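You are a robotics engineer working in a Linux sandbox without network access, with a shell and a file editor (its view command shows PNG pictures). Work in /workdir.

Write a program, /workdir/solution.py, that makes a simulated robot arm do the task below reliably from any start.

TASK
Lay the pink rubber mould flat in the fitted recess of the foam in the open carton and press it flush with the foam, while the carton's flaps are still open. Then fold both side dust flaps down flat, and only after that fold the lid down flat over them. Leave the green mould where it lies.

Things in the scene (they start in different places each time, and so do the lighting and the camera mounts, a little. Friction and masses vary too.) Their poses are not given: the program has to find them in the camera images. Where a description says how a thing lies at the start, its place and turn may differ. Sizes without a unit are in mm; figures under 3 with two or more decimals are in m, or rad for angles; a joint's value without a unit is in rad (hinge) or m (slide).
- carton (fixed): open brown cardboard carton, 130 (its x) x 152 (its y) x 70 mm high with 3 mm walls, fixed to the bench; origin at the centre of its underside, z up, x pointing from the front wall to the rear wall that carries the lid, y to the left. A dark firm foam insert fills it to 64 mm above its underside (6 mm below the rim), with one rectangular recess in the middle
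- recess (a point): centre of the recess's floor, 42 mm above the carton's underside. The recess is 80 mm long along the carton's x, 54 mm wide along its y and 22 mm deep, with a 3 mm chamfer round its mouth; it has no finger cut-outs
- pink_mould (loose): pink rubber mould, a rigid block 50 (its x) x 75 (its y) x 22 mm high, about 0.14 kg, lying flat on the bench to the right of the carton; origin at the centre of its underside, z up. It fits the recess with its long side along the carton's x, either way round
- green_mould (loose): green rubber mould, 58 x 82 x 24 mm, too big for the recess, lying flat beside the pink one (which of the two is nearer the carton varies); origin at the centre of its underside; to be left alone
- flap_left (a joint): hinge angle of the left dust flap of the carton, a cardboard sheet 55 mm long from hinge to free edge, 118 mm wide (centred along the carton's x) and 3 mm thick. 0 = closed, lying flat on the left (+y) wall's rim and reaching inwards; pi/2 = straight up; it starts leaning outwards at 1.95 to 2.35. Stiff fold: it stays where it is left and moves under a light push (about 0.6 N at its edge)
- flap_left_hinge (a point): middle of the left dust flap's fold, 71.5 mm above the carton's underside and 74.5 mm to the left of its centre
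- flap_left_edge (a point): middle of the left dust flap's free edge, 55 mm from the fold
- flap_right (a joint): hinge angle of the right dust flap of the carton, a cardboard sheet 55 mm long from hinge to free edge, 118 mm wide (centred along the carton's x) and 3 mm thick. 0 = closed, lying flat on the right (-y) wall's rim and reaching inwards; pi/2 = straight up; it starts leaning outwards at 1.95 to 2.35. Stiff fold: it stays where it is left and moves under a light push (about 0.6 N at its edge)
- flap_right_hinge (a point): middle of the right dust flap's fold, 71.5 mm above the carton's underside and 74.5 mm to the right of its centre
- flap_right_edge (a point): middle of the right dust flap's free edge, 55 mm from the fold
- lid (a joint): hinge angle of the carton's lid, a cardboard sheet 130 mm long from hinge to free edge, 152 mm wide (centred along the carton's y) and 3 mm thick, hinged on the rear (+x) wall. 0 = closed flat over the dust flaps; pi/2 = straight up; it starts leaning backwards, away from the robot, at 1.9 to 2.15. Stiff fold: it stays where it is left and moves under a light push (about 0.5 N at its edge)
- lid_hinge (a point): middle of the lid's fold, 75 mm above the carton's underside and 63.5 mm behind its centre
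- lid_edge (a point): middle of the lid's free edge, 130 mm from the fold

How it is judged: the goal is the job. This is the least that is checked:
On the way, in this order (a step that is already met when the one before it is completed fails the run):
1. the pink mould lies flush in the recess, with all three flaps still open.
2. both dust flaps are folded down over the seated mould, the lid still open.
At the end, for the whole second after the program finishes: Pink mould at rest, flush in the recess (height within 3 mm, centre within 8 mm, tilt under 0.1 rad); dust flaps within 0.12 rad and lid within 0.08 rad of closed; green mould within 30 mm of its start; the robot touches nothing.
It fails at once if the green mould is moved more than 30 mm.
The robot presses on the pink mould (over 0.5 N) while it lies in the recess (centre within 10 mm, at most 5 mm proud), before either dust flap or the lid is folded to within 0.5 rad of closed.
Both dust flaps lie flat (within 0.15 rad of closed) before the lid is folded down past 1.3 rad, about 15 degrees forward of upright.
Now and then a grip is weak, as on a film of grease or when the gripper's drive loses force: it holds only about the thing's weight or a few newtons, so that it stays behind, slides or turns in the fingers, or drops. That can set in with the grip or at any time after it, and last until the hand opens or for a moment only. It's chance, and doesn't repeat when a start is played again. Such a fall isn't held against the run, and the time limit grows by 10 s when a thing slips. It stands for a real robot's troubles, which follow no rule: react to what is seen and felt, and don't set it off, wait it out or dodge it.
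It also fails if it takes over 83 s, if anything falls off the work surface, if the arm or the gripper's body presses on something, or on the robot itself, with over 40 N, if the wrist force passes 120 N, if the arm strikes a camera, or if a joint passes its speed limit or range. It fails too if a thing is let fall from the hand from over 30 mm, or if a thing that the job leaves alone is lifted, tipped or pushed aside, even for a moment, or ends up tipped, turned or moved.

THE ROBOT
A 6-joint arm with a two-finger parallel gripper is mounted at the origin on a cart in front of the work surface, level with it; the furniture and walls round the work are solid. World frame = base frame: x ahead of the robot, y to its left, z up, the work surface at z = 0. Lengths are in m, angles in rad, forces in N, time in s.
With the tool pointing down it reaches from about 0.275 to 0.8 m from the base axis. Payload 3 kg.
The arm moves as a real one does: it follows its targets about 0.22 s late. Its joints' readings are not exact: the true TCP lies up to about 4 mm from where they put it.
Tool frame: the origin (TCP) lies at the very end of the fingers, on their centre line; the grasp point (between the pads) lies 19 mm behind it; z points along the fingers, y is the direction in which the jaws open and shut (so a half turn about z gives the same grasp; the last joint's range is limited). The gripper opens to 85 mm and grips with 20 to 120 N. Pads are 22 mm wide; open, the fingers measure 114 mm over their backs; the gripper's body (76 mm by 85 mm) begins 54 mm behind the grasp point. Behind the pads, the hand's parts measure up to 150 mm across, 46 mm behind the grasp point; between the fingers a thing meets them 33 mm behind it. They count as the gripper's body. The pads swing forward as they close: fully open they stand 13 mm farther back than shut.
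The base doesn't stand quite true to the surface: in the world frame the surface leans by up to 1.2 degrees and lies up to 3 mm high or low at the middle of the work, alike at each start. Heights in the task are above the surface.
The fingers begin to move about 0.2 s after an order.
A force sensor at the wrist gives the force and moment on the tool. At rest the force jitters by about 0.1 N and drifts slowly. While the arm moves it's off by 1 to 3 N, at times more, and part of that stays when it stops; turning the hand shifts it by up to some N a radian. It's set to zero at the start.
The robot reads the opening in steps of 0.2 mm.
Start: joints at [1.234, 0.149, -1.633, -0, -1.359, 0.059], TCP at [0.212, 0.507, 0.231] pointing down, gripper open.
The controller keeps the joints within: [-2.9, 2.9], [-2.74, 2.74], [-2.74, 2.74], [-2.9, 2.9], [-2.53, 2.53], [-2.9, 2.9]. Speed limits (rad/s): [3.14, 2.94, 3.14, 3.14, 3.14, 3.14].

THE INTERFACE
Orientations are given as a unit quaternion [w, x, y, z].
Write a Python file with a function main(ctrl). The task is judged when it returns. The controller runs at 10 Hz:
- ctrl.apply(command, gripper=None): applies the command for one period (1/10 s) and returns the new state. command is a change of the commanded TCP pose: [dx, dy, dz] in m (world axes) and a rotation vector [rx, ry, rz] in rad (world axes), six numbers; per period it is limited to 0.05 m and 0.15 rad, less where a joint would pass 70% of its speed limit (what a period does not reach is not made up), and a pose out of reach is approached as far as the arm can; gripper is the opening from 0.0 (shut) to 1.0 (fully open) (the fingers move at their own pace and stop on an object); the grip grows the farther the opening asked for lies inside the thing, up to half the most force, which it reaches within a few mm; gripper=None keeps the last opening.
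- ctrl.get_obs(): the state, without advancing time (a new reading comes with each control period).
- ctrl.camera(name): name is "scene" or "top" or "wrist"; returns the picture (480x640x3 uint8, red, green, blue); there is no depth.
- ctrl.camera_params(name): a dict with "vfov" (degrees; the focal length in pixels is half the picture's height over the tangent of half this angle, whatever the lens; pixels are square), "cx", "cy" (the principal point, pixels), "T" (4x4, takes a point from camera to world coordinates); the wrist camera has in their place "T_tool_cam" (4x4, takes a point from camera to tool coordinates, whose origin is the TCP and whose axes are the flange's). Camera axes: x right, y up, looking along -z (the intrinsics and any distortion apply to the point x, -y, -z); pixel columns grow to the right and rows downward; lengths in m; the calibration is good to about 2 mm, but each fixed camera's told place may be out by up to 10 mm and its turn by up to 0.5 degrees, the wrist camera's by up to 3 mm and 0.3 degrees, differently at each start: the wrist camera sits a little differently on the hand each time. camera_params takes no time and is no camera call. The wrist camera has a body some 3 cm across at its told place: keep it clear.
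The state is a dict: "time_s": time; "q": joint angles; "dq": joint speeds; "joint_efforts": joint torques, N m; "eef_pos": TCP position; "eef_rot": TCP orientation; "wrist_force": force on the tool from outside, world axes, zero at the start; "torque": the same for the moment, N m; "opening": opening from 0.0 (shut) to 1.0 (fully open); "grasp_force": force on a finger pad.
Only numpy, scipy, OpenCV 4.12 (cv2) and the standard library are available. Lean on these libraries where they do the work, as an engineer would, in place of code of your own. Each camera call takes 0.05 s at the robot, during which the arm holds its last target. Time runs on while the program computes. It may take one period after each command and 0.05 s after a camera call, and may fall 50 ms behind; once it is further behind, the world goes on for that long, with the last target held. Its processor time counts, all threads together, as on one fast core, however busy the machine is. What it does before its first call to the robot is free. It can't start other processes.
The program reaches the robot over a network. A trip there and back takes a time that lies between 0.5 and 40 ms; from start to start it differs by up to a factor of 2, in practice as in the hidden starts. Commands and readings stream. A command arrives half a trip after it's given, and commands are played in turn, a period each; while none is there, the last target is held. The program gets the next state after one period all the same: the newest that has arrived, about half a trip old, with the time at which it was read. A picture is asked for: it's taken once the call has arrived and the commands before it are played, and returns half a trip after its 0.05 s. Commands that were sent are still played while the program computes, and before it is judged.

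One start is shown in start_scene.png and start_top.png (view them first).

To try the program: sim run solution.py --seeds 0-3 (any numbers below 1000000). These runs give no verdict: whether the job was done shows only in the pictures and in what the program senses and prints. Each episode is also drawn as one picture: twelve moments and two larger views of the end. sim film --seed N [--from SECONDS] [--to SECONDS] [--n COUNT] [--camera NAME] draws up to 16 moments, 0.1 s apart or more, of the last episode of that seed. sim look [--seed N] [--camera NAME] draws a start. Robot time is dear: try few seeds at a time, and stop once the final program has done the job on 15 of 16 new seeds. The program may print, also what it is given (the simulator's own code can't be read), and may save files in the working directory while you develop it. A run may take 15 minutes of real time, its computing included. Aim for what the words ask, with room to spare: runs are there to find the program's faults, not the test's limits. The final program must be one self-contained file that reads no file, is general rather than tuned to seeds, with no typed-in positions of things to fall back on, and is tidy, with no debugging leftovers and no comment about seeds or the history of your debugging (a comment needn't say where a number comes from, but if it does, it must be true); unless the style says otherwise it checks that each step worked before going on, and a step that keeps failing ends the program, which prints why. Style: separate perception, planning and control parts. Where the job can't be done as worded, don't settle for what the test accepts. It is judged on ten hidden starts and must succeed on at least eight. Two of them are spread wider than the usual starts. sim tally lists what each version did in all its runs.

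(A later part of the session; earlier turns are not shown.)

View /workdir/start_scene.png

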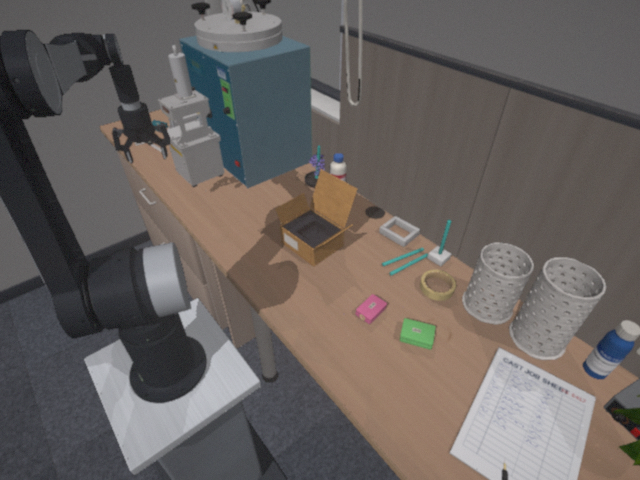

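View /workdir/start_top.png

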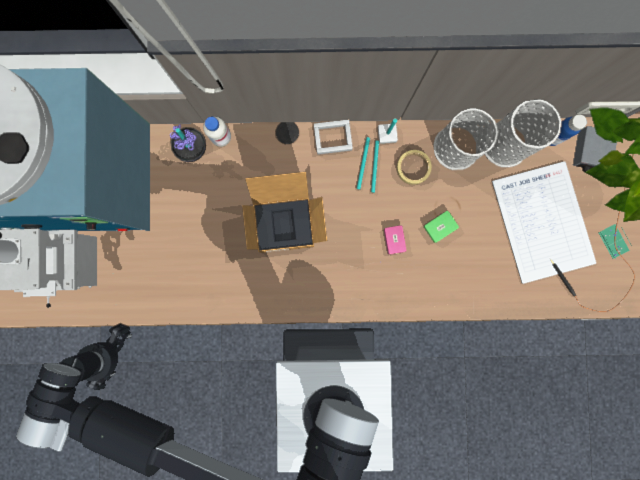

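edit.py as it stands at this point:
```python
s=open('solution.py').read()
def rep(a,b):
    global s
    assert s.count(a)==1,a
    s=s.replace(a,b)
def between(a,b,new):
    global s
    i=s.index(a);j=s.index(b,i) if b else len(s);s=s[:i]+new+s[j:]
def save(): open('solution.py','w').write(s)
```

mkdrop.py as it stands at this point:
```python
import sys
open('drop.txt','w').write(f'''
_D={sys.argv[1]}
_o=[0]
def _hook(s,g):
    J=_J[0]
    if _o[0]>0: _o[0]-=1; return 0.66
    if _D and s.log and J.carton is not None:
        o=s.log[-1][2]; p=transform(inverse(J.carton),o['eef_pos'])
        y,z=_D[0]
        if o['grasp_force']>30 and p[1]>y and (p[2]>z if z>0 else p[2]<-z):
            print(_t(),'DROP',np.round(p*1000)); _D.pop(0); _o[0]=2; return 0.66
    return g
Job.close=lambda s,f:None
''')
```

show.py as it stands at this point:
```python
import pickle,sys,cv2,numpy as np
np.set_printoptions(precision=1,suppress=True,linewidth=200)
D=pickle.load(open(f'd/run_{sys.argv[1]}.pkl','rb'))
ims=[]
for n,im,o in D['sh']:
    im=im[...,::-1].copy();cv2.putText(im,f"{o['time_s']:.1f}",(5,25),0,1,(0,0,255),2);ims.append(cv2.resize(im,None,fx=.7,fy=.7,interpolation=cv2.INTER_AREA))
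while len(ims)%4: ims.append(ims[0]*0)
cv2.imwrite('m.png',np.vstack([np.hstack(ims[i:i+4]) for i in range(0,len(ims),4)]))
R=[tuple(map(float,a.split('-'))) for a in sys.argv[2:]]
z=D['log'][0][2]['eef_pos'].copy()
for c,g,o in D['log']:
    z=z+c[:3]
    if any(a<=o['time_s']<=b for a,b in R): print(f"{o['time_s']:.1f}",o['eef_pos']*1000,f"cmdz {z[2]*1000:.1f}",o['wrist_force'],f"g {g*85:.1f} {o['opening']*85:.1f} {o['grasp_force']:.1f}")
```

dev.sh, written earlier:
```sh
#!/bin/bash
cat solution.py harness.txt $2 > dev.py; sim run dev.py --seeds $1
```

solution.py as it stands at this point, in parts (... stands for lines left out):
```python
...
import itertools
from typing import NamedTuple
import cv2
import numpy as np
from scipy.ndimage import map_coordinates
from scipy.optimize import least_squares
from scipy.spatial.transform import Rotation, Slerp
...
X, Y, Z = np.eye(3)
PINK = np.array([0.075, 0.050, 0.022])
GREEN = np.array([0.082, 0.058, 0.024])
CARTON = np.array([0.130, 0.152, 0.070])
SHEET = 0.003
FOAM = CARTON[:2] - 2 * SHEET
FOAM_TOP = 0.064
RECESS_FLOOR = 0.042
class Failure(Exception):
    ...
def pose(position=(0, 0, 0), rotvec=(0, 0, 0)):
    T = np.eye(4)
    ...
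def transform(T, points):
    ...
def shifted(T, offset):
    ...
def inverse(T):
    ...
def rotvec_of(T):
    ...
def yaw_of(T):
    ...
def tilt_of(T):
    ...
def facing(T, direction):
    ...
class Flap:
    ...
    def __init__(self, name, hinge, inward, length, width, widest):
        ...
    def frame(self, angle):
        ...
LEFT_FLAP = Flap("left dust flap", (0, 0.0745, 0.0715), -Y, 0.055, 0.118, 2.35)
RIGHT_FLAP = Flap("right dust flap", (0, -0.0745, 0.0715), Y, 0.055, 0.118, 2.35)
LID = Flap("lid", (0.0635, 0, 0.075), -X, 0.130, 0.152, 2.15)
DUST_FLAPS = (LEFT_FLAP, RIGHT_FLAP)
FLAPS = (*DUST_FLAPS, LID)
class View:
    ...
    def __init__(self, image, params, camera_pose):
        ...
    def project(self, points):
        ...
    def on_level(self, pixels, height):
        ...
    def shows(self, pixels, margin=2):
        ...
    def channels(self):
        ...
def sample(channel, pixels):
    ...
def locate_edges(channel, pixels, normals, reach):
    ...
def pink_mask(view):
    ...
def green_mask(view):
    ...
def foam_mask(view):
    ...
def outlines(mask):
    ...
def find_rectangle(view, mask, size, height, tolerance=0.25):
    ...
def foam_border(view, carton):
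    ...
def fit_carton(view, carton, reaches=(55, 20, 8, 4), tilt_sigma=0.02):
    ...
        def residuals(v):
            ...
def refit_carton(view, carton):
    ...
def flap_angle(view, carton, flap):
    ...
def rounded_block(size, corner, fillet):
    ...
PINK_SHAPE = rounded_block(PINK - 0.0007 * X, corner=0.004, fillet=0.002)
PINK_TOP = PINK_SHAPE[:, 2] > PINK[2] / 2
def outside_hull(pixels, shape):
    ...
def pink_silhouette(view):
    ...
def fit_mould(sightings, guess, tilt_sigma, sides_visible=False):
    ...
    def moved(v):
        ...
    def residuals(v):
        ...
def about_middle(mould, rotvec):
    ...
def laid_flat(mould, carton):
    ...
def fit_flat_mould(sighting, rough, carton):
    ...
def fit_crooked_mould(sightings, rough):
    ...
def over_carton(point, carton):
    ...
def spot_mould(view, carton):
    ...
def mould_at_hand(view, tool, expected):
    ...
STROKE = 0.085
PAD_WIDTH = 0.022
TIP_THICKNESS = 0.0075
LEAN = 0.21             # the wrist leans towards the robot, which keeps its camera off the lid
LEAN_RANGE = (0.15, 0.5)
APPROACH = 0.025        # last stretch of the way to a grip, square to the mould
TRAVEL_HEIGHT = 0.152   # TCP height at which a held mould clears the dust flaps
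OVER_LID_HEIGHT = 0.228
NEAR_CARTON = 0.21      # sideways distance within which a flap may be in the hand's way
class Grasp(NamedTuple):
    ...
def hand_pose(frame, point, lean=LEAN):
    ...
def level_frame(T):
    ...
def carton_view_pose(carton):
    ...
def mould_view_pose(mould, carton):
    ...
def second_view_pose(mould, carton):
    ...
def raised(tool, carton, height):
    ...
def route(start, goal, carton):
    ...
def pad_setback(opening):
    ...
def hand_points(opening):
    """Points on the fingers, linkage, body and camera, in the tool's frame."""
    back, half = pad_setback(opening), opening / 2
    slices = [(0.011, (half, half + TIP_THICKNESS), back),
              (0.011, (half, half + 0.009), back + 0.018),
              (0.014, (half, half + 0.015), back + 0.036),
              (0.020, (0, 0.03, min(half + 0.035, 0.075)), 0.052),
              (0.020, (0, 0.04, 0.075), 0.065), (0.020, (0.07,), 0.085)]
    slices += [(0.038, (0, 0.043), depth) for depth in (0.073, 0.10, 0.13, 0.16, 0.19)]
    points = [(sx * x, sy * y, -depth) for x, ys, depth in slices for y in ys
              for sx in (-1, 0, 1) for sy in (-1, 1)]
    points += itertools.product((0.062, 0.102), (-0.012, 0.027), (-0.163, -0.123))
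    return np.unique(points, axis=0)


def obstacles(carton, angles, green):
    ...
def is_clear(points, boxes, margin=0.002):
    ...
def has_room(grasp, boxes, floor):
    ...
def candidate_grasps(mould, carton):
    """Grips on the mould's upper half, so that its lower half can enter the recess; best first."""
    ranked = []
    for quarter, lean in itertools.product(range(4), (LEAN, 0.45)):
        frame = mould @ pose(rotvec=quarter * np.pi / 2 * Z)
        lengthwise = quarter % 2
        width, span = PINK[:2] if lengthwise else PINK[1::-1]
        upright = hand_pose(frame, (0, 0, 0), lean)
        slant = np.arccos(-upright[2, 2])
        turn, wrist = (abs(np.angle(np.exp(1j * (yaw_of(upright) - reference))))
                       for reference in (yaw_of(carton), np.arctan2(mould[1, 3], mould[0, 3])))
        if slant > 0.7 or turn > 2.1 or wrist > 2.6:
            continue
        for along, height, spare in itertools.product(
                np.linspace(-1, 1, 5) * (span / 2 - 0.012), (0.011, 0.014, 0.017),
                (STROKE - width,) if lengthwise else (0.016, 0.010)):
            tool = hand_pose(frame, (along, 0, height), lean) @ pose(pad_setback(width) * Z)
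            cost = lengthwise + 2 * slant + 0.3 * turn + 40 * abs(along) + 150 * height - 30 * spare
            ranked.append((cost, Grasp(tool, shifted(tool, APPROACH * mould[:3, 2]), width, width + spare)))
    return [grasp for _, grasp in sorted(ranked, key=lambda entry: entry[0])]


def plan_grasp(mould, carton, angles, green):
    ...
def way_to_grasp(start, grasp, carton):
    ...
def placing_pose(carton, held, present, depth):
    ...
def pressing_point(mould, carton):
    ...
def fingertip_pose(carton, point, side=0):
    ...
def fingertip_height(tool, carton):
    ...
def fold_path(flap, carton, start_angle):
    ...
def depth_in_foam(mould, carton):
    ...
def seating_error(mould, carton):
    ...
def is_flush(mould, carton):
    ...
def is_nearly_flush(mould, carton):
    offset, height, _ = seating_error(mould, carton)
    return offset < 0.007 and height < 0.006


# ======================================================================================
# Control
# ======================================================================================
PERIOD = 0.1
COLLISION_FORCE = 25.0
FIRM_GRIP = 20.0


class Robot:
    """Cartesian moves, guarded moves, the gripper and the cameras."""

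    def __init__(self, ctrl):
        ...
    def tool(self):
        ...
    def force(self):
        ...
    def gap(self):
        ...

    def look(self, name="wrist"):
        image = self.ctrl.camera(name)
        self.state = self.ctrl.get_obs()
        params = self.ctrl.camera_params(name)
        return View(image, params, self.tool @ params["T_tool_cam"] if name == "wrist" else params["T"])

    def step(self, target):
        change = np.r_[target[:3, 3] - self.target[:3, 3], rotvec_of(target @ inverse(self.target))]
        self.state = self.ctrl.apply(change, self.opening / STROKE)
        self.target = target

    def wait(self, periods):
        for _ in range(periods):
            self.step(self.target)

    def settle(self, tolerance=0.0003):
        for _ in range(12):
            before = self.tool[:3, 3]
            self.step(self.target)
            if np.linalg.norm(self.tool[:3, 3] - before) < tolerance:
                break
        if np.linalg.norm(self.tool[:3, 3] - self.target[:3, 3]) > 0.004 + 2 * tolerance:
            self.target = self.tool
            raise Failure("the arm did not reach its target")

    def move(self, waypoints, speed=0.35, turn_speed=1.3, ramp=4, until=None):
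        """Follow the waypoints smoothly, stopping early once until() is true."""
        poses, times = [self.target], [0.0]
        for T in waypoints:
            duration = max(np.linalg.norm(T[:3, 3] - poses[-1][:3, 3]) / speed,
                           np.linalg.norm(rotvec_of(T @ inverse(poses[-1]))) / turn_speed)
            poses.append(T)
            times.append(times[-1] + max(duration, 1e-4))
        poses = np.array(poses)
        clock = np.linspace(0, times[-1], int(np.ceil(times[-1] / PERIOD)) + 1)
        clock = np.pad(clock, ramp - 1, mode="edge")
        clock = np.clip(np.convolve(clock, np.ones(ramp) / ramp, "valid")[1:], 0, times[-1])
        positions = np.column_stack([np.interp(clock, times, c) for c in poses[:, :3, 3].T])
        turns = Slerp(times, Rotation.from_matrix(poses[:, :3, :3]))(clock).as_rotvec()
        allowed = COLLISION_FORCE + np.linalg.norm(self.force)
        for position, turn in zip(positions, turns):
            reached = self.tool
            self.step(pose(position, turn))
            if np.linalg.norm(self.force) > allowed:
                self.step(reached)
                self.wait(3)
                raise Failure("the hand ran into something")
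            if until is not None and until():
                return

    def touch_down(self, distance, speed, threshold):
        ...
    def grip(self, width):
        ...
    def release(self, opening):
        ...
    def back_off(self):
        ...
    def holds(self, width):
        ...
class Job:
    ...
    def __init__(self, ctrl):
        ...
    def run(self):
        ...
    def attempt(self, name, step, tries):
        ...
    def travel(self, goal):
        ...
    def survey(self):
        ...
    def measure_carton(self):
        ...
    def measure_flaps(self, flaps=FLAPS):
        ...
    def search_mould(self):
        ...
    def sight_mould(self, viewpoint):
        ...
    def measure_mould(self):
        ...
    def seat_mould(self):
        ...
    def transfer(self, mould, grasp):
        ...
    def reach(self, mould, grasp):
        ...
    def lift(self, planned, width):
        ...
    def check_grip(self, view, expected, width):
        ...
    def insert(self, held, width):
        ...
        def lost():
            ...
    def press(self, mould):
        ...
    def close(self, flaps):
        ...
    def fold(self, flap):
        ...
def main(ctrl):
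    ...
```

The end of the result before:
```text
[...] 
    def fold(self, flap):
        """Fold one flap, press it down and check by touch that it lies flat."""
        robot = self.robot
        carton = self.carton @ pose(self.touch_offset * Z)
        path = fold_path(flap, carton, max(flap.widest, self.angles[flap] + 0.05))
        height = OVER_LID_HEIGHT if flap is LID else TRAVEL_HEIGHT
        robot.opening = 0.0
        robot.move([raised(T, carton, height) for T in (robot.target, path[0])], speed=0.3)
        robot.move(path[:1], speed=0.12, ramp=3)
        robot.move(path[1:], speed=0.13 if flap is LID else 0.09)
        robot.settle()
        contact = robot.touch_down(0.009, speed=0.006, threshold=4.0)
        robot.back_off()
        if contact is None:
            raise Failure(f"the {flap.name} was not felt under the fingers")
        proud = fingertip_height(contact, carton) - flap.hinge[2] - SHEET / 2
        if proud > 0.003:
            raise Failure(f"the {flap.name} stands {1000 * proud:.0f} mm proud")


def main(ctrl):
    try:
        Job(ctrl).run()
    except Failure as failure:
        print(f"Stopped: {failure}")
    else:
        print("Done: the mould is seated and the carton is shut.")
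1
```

```bash
cd /workdir; python3 - <<'E'
from edit import *
between("    def step(self","    def wait(",'''    def step(self, target):
        """One control period towards the target, no farther than the controller accepts."""
        shift, turn = target[:3, 3] - self.target[:3, 3], rotvec_of(target @ inverse(self.target))
        share = 1 / max(1, np.linalg.norm(shift) / MAX_STEP, np.linalg.norm(turn) / MAX_TURN)
        self.state = self.ctrl.apply(share * np.r_[shift, turn], self.opening / STROKE)
        self.target = pose(self.target[:3, 3] + share * shift,
                           rotvec_of(pose(rotvec=share * turn) @ self.target))

''')
between("    def settle(","    def move(",'''    def settle(self, tolerance=0.0003):
        """Wait until the arm is still; make up once for anything the controller cut short."""
        goal = self.target
        for may_correct in (True, False):
            for _ in range(12):
                before = self.tool[:3, 3]
                self.step(goal)
                if np.linalg.norm(self.tool[:3, 3] - before) < tolerance:
                    break
            error = inverse(goal) @ self.tool
            if np.linalg.norm(error[:3, 3]) < 0.004 and np.linalg.norm(rotvec_of(error)) < 0.03:
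                return
            self.target = self.tool
            if may_correct:
                self.move([goal], speed=0.1, turn_speed=0.6)
        raise Failure("the arm did not reach its target")

''')
rep("speed=0.35, turn_speed=1.3,","speed=0.35, turn_speed=1.15,")
rep('''                self.step(reached)
                self.wait(3)
''','''                for _ in range(4):
                    self.step(reached)
''')
rep("PERIOD = 0.1\n","PERIOD = 0.1\nMAX_STEP, MAX_TURN = 0.05, 0.15\n")
rep('''            ranked.append((cost, Grasp(tool, shifted(tool, APPROACH * mould[:3, 2]), width, width + spare)))
''','''            entry = shifted(tool, APPROACH * mould[:3, 2])
            ranked.append((cost, Grasp(tool, entry, width, width + spare)))
''')
rep("key=lambda entry: entry[0]","key=lambda pair: pair[0]")
rep("    slices = [(0.011, (half, half + TIP","    # Each slice: half its extent in x, its distances from the middle in y, its depth behind the TCP.\n    slices = [(0.011, (half, half + TIP")
rep('''    points += itertools.product((0.062, 0.102), (-0.012, 0.027), (-0.163, -0.123))
    return np.unique(points, axis=0)''','''    camera_box = itertools.product((0.062, 0.102), (-0.012, 0.027), (-0.163, -0.123))
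    return np.unique([*points, *camera_box], axis=0)''')
save()
E
sed -i '/Job.close/d' mkdrop.py
python3 mkdrop.py "[(-.255,.13)]"; ./dev.sh 10,12 drop.txt | grep -v "refit\|fit_carton"
```

```text
seed 10: ran (57.08 s, 1.07 s of it while the program computed)
  peaks (forces smoothed over 0.04 s; joint_speed as a share of its limit): {'wrist_N': 70.46, 'joint_speed': 0.62}
  printed:
      2.6 flap_angle 2.2800
      2.6 flap_angle 2.3200
      2.6 flap_angle 2.1600
      5.4 fit_flat_mould [[  12.3 -343.8   -3.5] [-0.    -0.     0.857]]
      5.4 plan_grasp [[ 406.  -243.7    7.8] [-2.88  -1.029 -0.272]] 0.0500 0.0660
      7.0 mould_at_hand [[-7.4 -0.1 32.1] [-3.122 -0.    -0.318]]
      9.5 mould_at_hand [[-2.9 -2.3  8.9] [-3.12  -0.001 -0.316]]
     10.9 DROP [   5. -242.  156.]
    seating the mould: the mould slipped in the fingers
     14.7 fit_flat_mould [[ -11.1 -136.6   -2.9] [0.    0.    0.098]]
     14.7 plan_grasp [[416.9 -40.6   0.9] [-2.186 -2.03  -0.202]] 0.0750 0.0850
     18.0 mould_at_hand None
     20.5 mould_at_hand None
    seating the mould: the mould slipped in the fingers
     25.7 fit_flat_mould [[ -13.8 -137.5   -3.1] [-0.    -0.     0.097]]
     25.7 plan_grasp [[414.  -40.9   0.8] [-2.186 -2.03  -0.202]] 0.0750 0.0850
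     28.7 mould_at_hand None
     31.3 mould_at_hand None
    seating the mould: the mould slipped in the fingers
     36.6 fit_flat_mould [[ -15.7 -138.2   -3. ] [ 0.    -0.     0.096]]
     36.6 plan_grasp [[412.  -41.4   0.9] [-2.187 -2.029 -0.202]] 0.0750 0.0850
     39.8 mould_at_hand None
     42.3 mould_at_hand None
    seating the mould: the mould slipped in the fingers
     47.7 fit_flat_mould [[ -17.7 -139.    -3.1] [ 0.    -0.     0.093]]
     47.7 plan_grasp [[409.9 -41.8   0.8] [-2.19  -2.026 -0.203]] 0.0750 0.0850
     50.8 mould_at_hand None
     53.4 mould_at_hand None
    seating the mould: the mould slipped in the fingers
    Stopped: gave up seating the mould, as the mould slipped in the fingers
    tag 15967 t  55.8 qmin [-0.66 -0.48 -2.23 -0.13 -1.36 -1.84] qmax [ 1.23  0.2  -1.63  0.26 -0.85  0.62] Fmax 70.8 at 55.1583
seed 12: ran (74.97 s, 0.92 s of it while the program computed)
  peaks (forces smoothed over 0.04 s; joint_speed as a share of its limit): {'wrist_N': 29.21, 'joint_speed': 0.5}
  printed:
      2.7 flap_angle 2.0800
      2.7 flap_angle 2.1400
      2.7 flap_angle 2.0400
      5.7 fit_flat_mould [[  26.7 -287.    -2.2] [-0.     0.     1.152]]
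      5.7 plan_grasp [[ 543.1 -225.3    8.9] [-2.657 -1.441 -0.252]] 0.0500 0.0660
      7.3 mould_at_hand [[-6.7 -0.2 31.7] [-3.121 -0.001 -0.341]]
      9.7 mould_at_hand [[-2.2 -0.9  8.8] [ 3.115 -0.     0.349]]
     10.9 DROP [  15. -247.  157.]
    seating the mould: the mould slipped in the fingers
     14.3 fit_flat_mould [[  42.5 -177.5   -0.4] [-0.     0.     0.005]]
     14.3 plan_grasp [[ 575.6 -118.2    3.9] [-2.266 -1.942 -0.215]] 0.0750 0.0850
     17.3 mould_at_hand [[-10.8   0.5  27.2] [2.113 2.106 0.227]]
    seating the mould: the grip is weak
     23.3 fit_flat_mould [[  37.2 -177.4   -0.4] [ 0.     0.    -0.009]]
     23.3 plan_grasp [[ 570.4 -117.3    4. ] [-2.281 -1.927 -0.216]] 0.0750 0.0850
     26.3 mould_at_hand [[-10.6   0.5  27.3] [2.113 2.109 0.23 ]]
    seating the mould: the grip is weak
     32.3 fit_flat_mould [[  31.7 -177.1   -0.6] [ 0.     0.    -0.024]]
     32.3 plan_grasp [[ 565.1 -116.1    4. ] [-2.296 -1.911 -0.218]] 0.0750 0.0850
     35.2 mould_at_hand [[-10.7   0.6  27.1] [2.115 2.105 0.228]]
     37.8 mould_at_hand [[-5.4 -1.1  3.1] [2.11  2.109 0.229]]
     40.2 mould_at_hand [[-5.4 -1.1  3. ] [2.111 2.112 0.228]]
     46.3 fit_flat_mould [[ 1.7  1.1 41.4] [-0.     0.     0.002]]
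     51.9 fit_flat_mould [[ 1.3  1.  41.4] [0.    0.    0.004]]
     51.9 fingertip_height 0.0606
     53.2 flap_angle 2.0800
     53.2 flap_angle 2.1400
     53.2 flap_angle 2.0200
     58.7 fingertip_height 0.0727
     64.2 fingertip_height 0.0726
     65.8 flap_angle 0.0000
     65.8 flap_angle 0.0000
     72.1 fingertip_height 0.0761
     73.6 flap_angle 0.0000
    Done: the mould is seated and the carton is shut.
    tag 11425 t  73.6 qmin [-0.5  -0.15 -2.01 -0.14 -1.36 -1.8 ] qmax [ 1.23  0.53 -1.3   0.24 -0.82  0.66] Fmax 21.5 at 37.1
seed 10 drawn, picture: /workdir/pics/film_23_10.png
seed 12 drawn, picture: /workdir/pics/film_23_12.png
2 run
```

```bash
cd /workdir; python3 show.py 11425 18.3-21.5; python3 -c "
import cv2;cv2.imwrite('m1.png',cv2.imread('m.png')[336:1008])"; python3 show.py 15967 20-22.3 | awk 'NR%2'; python3 -c "
import cv2,numpy as np;cv2.imwrite('m2.png',np.vstack([cv2.imread('m1.png'),cv2.imread('m.png')[336:1008]]))"; sim film --seed 10 --from 16 --to 23 --n 8
```

View /workdir/m2.png

```text
18.4 [ 576.6 -118.     4.7] cmdz 3.9 [-0.3  0.1  0.2] g 85.0 85.0 0.0
18.5 [ 576.7 -118.     4.7] cmdz 5.1 [-0.4  0.1  0.4] g 79.0 85.0 0.0
18.6 [ 576.7 -118.     4.6] cmdz 5.1 [-0.4  0.3  0.3] g 79.0 85.0 0.0
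18.7 [ 576.7 -118.     4.7] cmdz 5.6 [-0.4  0.1  0.3] g 77.0 79.2 0.0
18.8 [ 576.7 -118.     4.6] cmdz 6.1 [-0.2  0.1  0.3] g 75.0 79.0 0.0
18.9 [ 576.7 -118.     4.6] cmdz 6.6 [-0.3  0.   0.2] g 73.0 77.1 0.0
19.0 [ 576.7 -118.     4.7] cmdz 7.1 [0.2 0.1 0.4] g 71.0 75.0 0.1
19.1 [ 576.8 -118.1    4.9] cmdz 7.6 [ 0.  -2.5 20.9] g 69.0 73.4 27.5
19.2 [ 576.8 -118.1    5.4] cmdz 7.6 [ 1.  -5.2 17.4] g 69.0 72.5 63.3
19.3 [ 576.6 -117.9    5.2] cmdz 11.1 [-0.1  0.3  1. ] g 69.0 72.3 70.2
19.4 [ 575.8 -117.6    5.3] cmdz 18.1 [ 0.2 -0.2 -0.6] g 69.0 74.1 6.9
19.5 [ 575.1 -117.2    8.2] cmdz 21.6 [-0.1  0.3 -0.8] g 69.0 74.1 5.6
19.6 [ 575.2 -116.9   13.7] cmdz 21.6 [ 0.2  0.1 -0.3] g 69.0 73.4 2.8
19.7 [ 575.3 -116.7   18. ] cmdz 21.6 [-0.1  0.1  0.2] g 69.0 69.0 0.0
19.8 [ 575.2 -116.6   19.9] cmdz 21.6 [-0.1 -0.3  0.1] g 85.0 69.0 0.0
19.9 [ 575.  -116.7   20.3] cmdz 21.6 [-0.1  0.1 -0.3] g 85.0 69.0 0.0
20.0 [ 574.7 -117.2   20.4] cmdz 21.6 [-0.3  0.  -0.1] g 85.0 76.9 0.0
20.1 [ 575.  -117.3   20.7] cmdz 21.6 [-0.5  0.4 -0. ] g 85.0 85.0 0.0
20.2 [ 575.9 -117.7   21.5] cmdz 27.8 [-0.1  0.1  0.3] g 85.0 85.0 0.0
20.3 [ 576.1 -117.8   23. ] cmdz 40.3 [-0.1  0.2 -0.1] g 85.0 85.0 0.0
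20.4 [ 575.8 -117.8   28. ] cmdz 46.6 [-0.2  0.7 -0.1] g 85.0 85.0 0.0
20.5 [ 576.4 -118.    36.5] cmdz 55.2 [0.6 0.  0.3] g 85.0 85.0 0.0
20.6 [ 576.9 -118.1   44.9] cmdz 72.5 [-0.   0.2 -0.3] g 85.0 85.0 0.0
20.7 [ 576.5 -118.    54.5] cmdz 98.4 [-0.6 -0.3 -0.3] g 85.0 85.0 0.0
20.8 [ 576.2 -118.    69.7] cmdz 133.0 [ 0.  -0.4 -0.5] g 85.0 85.0 0.0
20.9 [ 576.5 -118.    92.6] cmdz 156.5 [-0.7  0.8 -1.5] g 85.0 85.0 0.0
21.0 [ 577.1 -118.2  120.1] cmdz 162.0 [1.1 1.1 1. ] g 85.0 85.0 0.0
21.1 [ 577.2 -118.8  142.9] cmdz 167.5 [0.4 1.9 3. ] g 85.0 85.0 0.0
21.2 [ 577.6 -124.4  159.3] cmdz 173.0 [-0.3  0.7  1.2] g 85.0 85.0 0.0
21.3 [ 573.7 -131.2  169.6] cmdz 178.5 [-1.  -0.3  0.7] g 85.0 85.0 0.0
21.4 [ 569.3 -138.7  176. ] cmdz 183.9 [-0.7  1.9  1.4] g 85.0 85.0 0.0
21.5 [ 565.7 -147.1  181.8] cmdz 189.4 [ 1.2  0.9 -0.3] g 85.0 85.0 0.0
20.1 [416.2 -39.4   4.5] cmdz 15.1 [-0.2  0.  -2.3] g 69.0 72.7 69.4
20.3 [415.7 -38.5  12.5] cmdz 18.6 [ 0.1  0.3 -1.4] g 69.0 72.7 69.5
20.6 [415.  -39.4  17.5] cmdz 17.1 [-0.3 -0.2 -0.9] g 69.0 72.7 69.5
20.8 [415.3 -39.5  17.7] cmdz 14.1 [-0.1 -0.3 -1.5] g 69.0 72.7 69.5
21.0 [417.  -40.   17.7] cmdz 11.1 [ 0.4 -0.5 -0.9] g 69.0 72.7 69.4
21.2 [417.2 -40.5  13.2] cmdz 8.1 [-0.1 -0.  -1.3] g 69.0 72.7 69.4
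21.4 [417.3 -40.9   9.6] cmdz 5.1 [-0.2 -0.3 -1. ] g 69.0 72.7 69.4
21.6 [417.7 -40.8   6.7] cmdz 2.1 [ 0.2  0.1 -1. ] g 69.0 72.7 69.4
21.8 [418.2 -41.    3.9] cmdz -0.9 [ 0.1 -0.2 -1.3] g 69.0 72.7 69.4
22.0 [418.3 -40.9   2.2] cmdz 3.4 [-4.5 -2.8 48.4] g 69.0 72.7 75.2
22.2 [418.3 -40.9   2.2] cmdz 3.4 [-4.4 -2.8 48.3] g 85.0 72.7 75.2
picture: /workdir/pics/part_1_10.png
```

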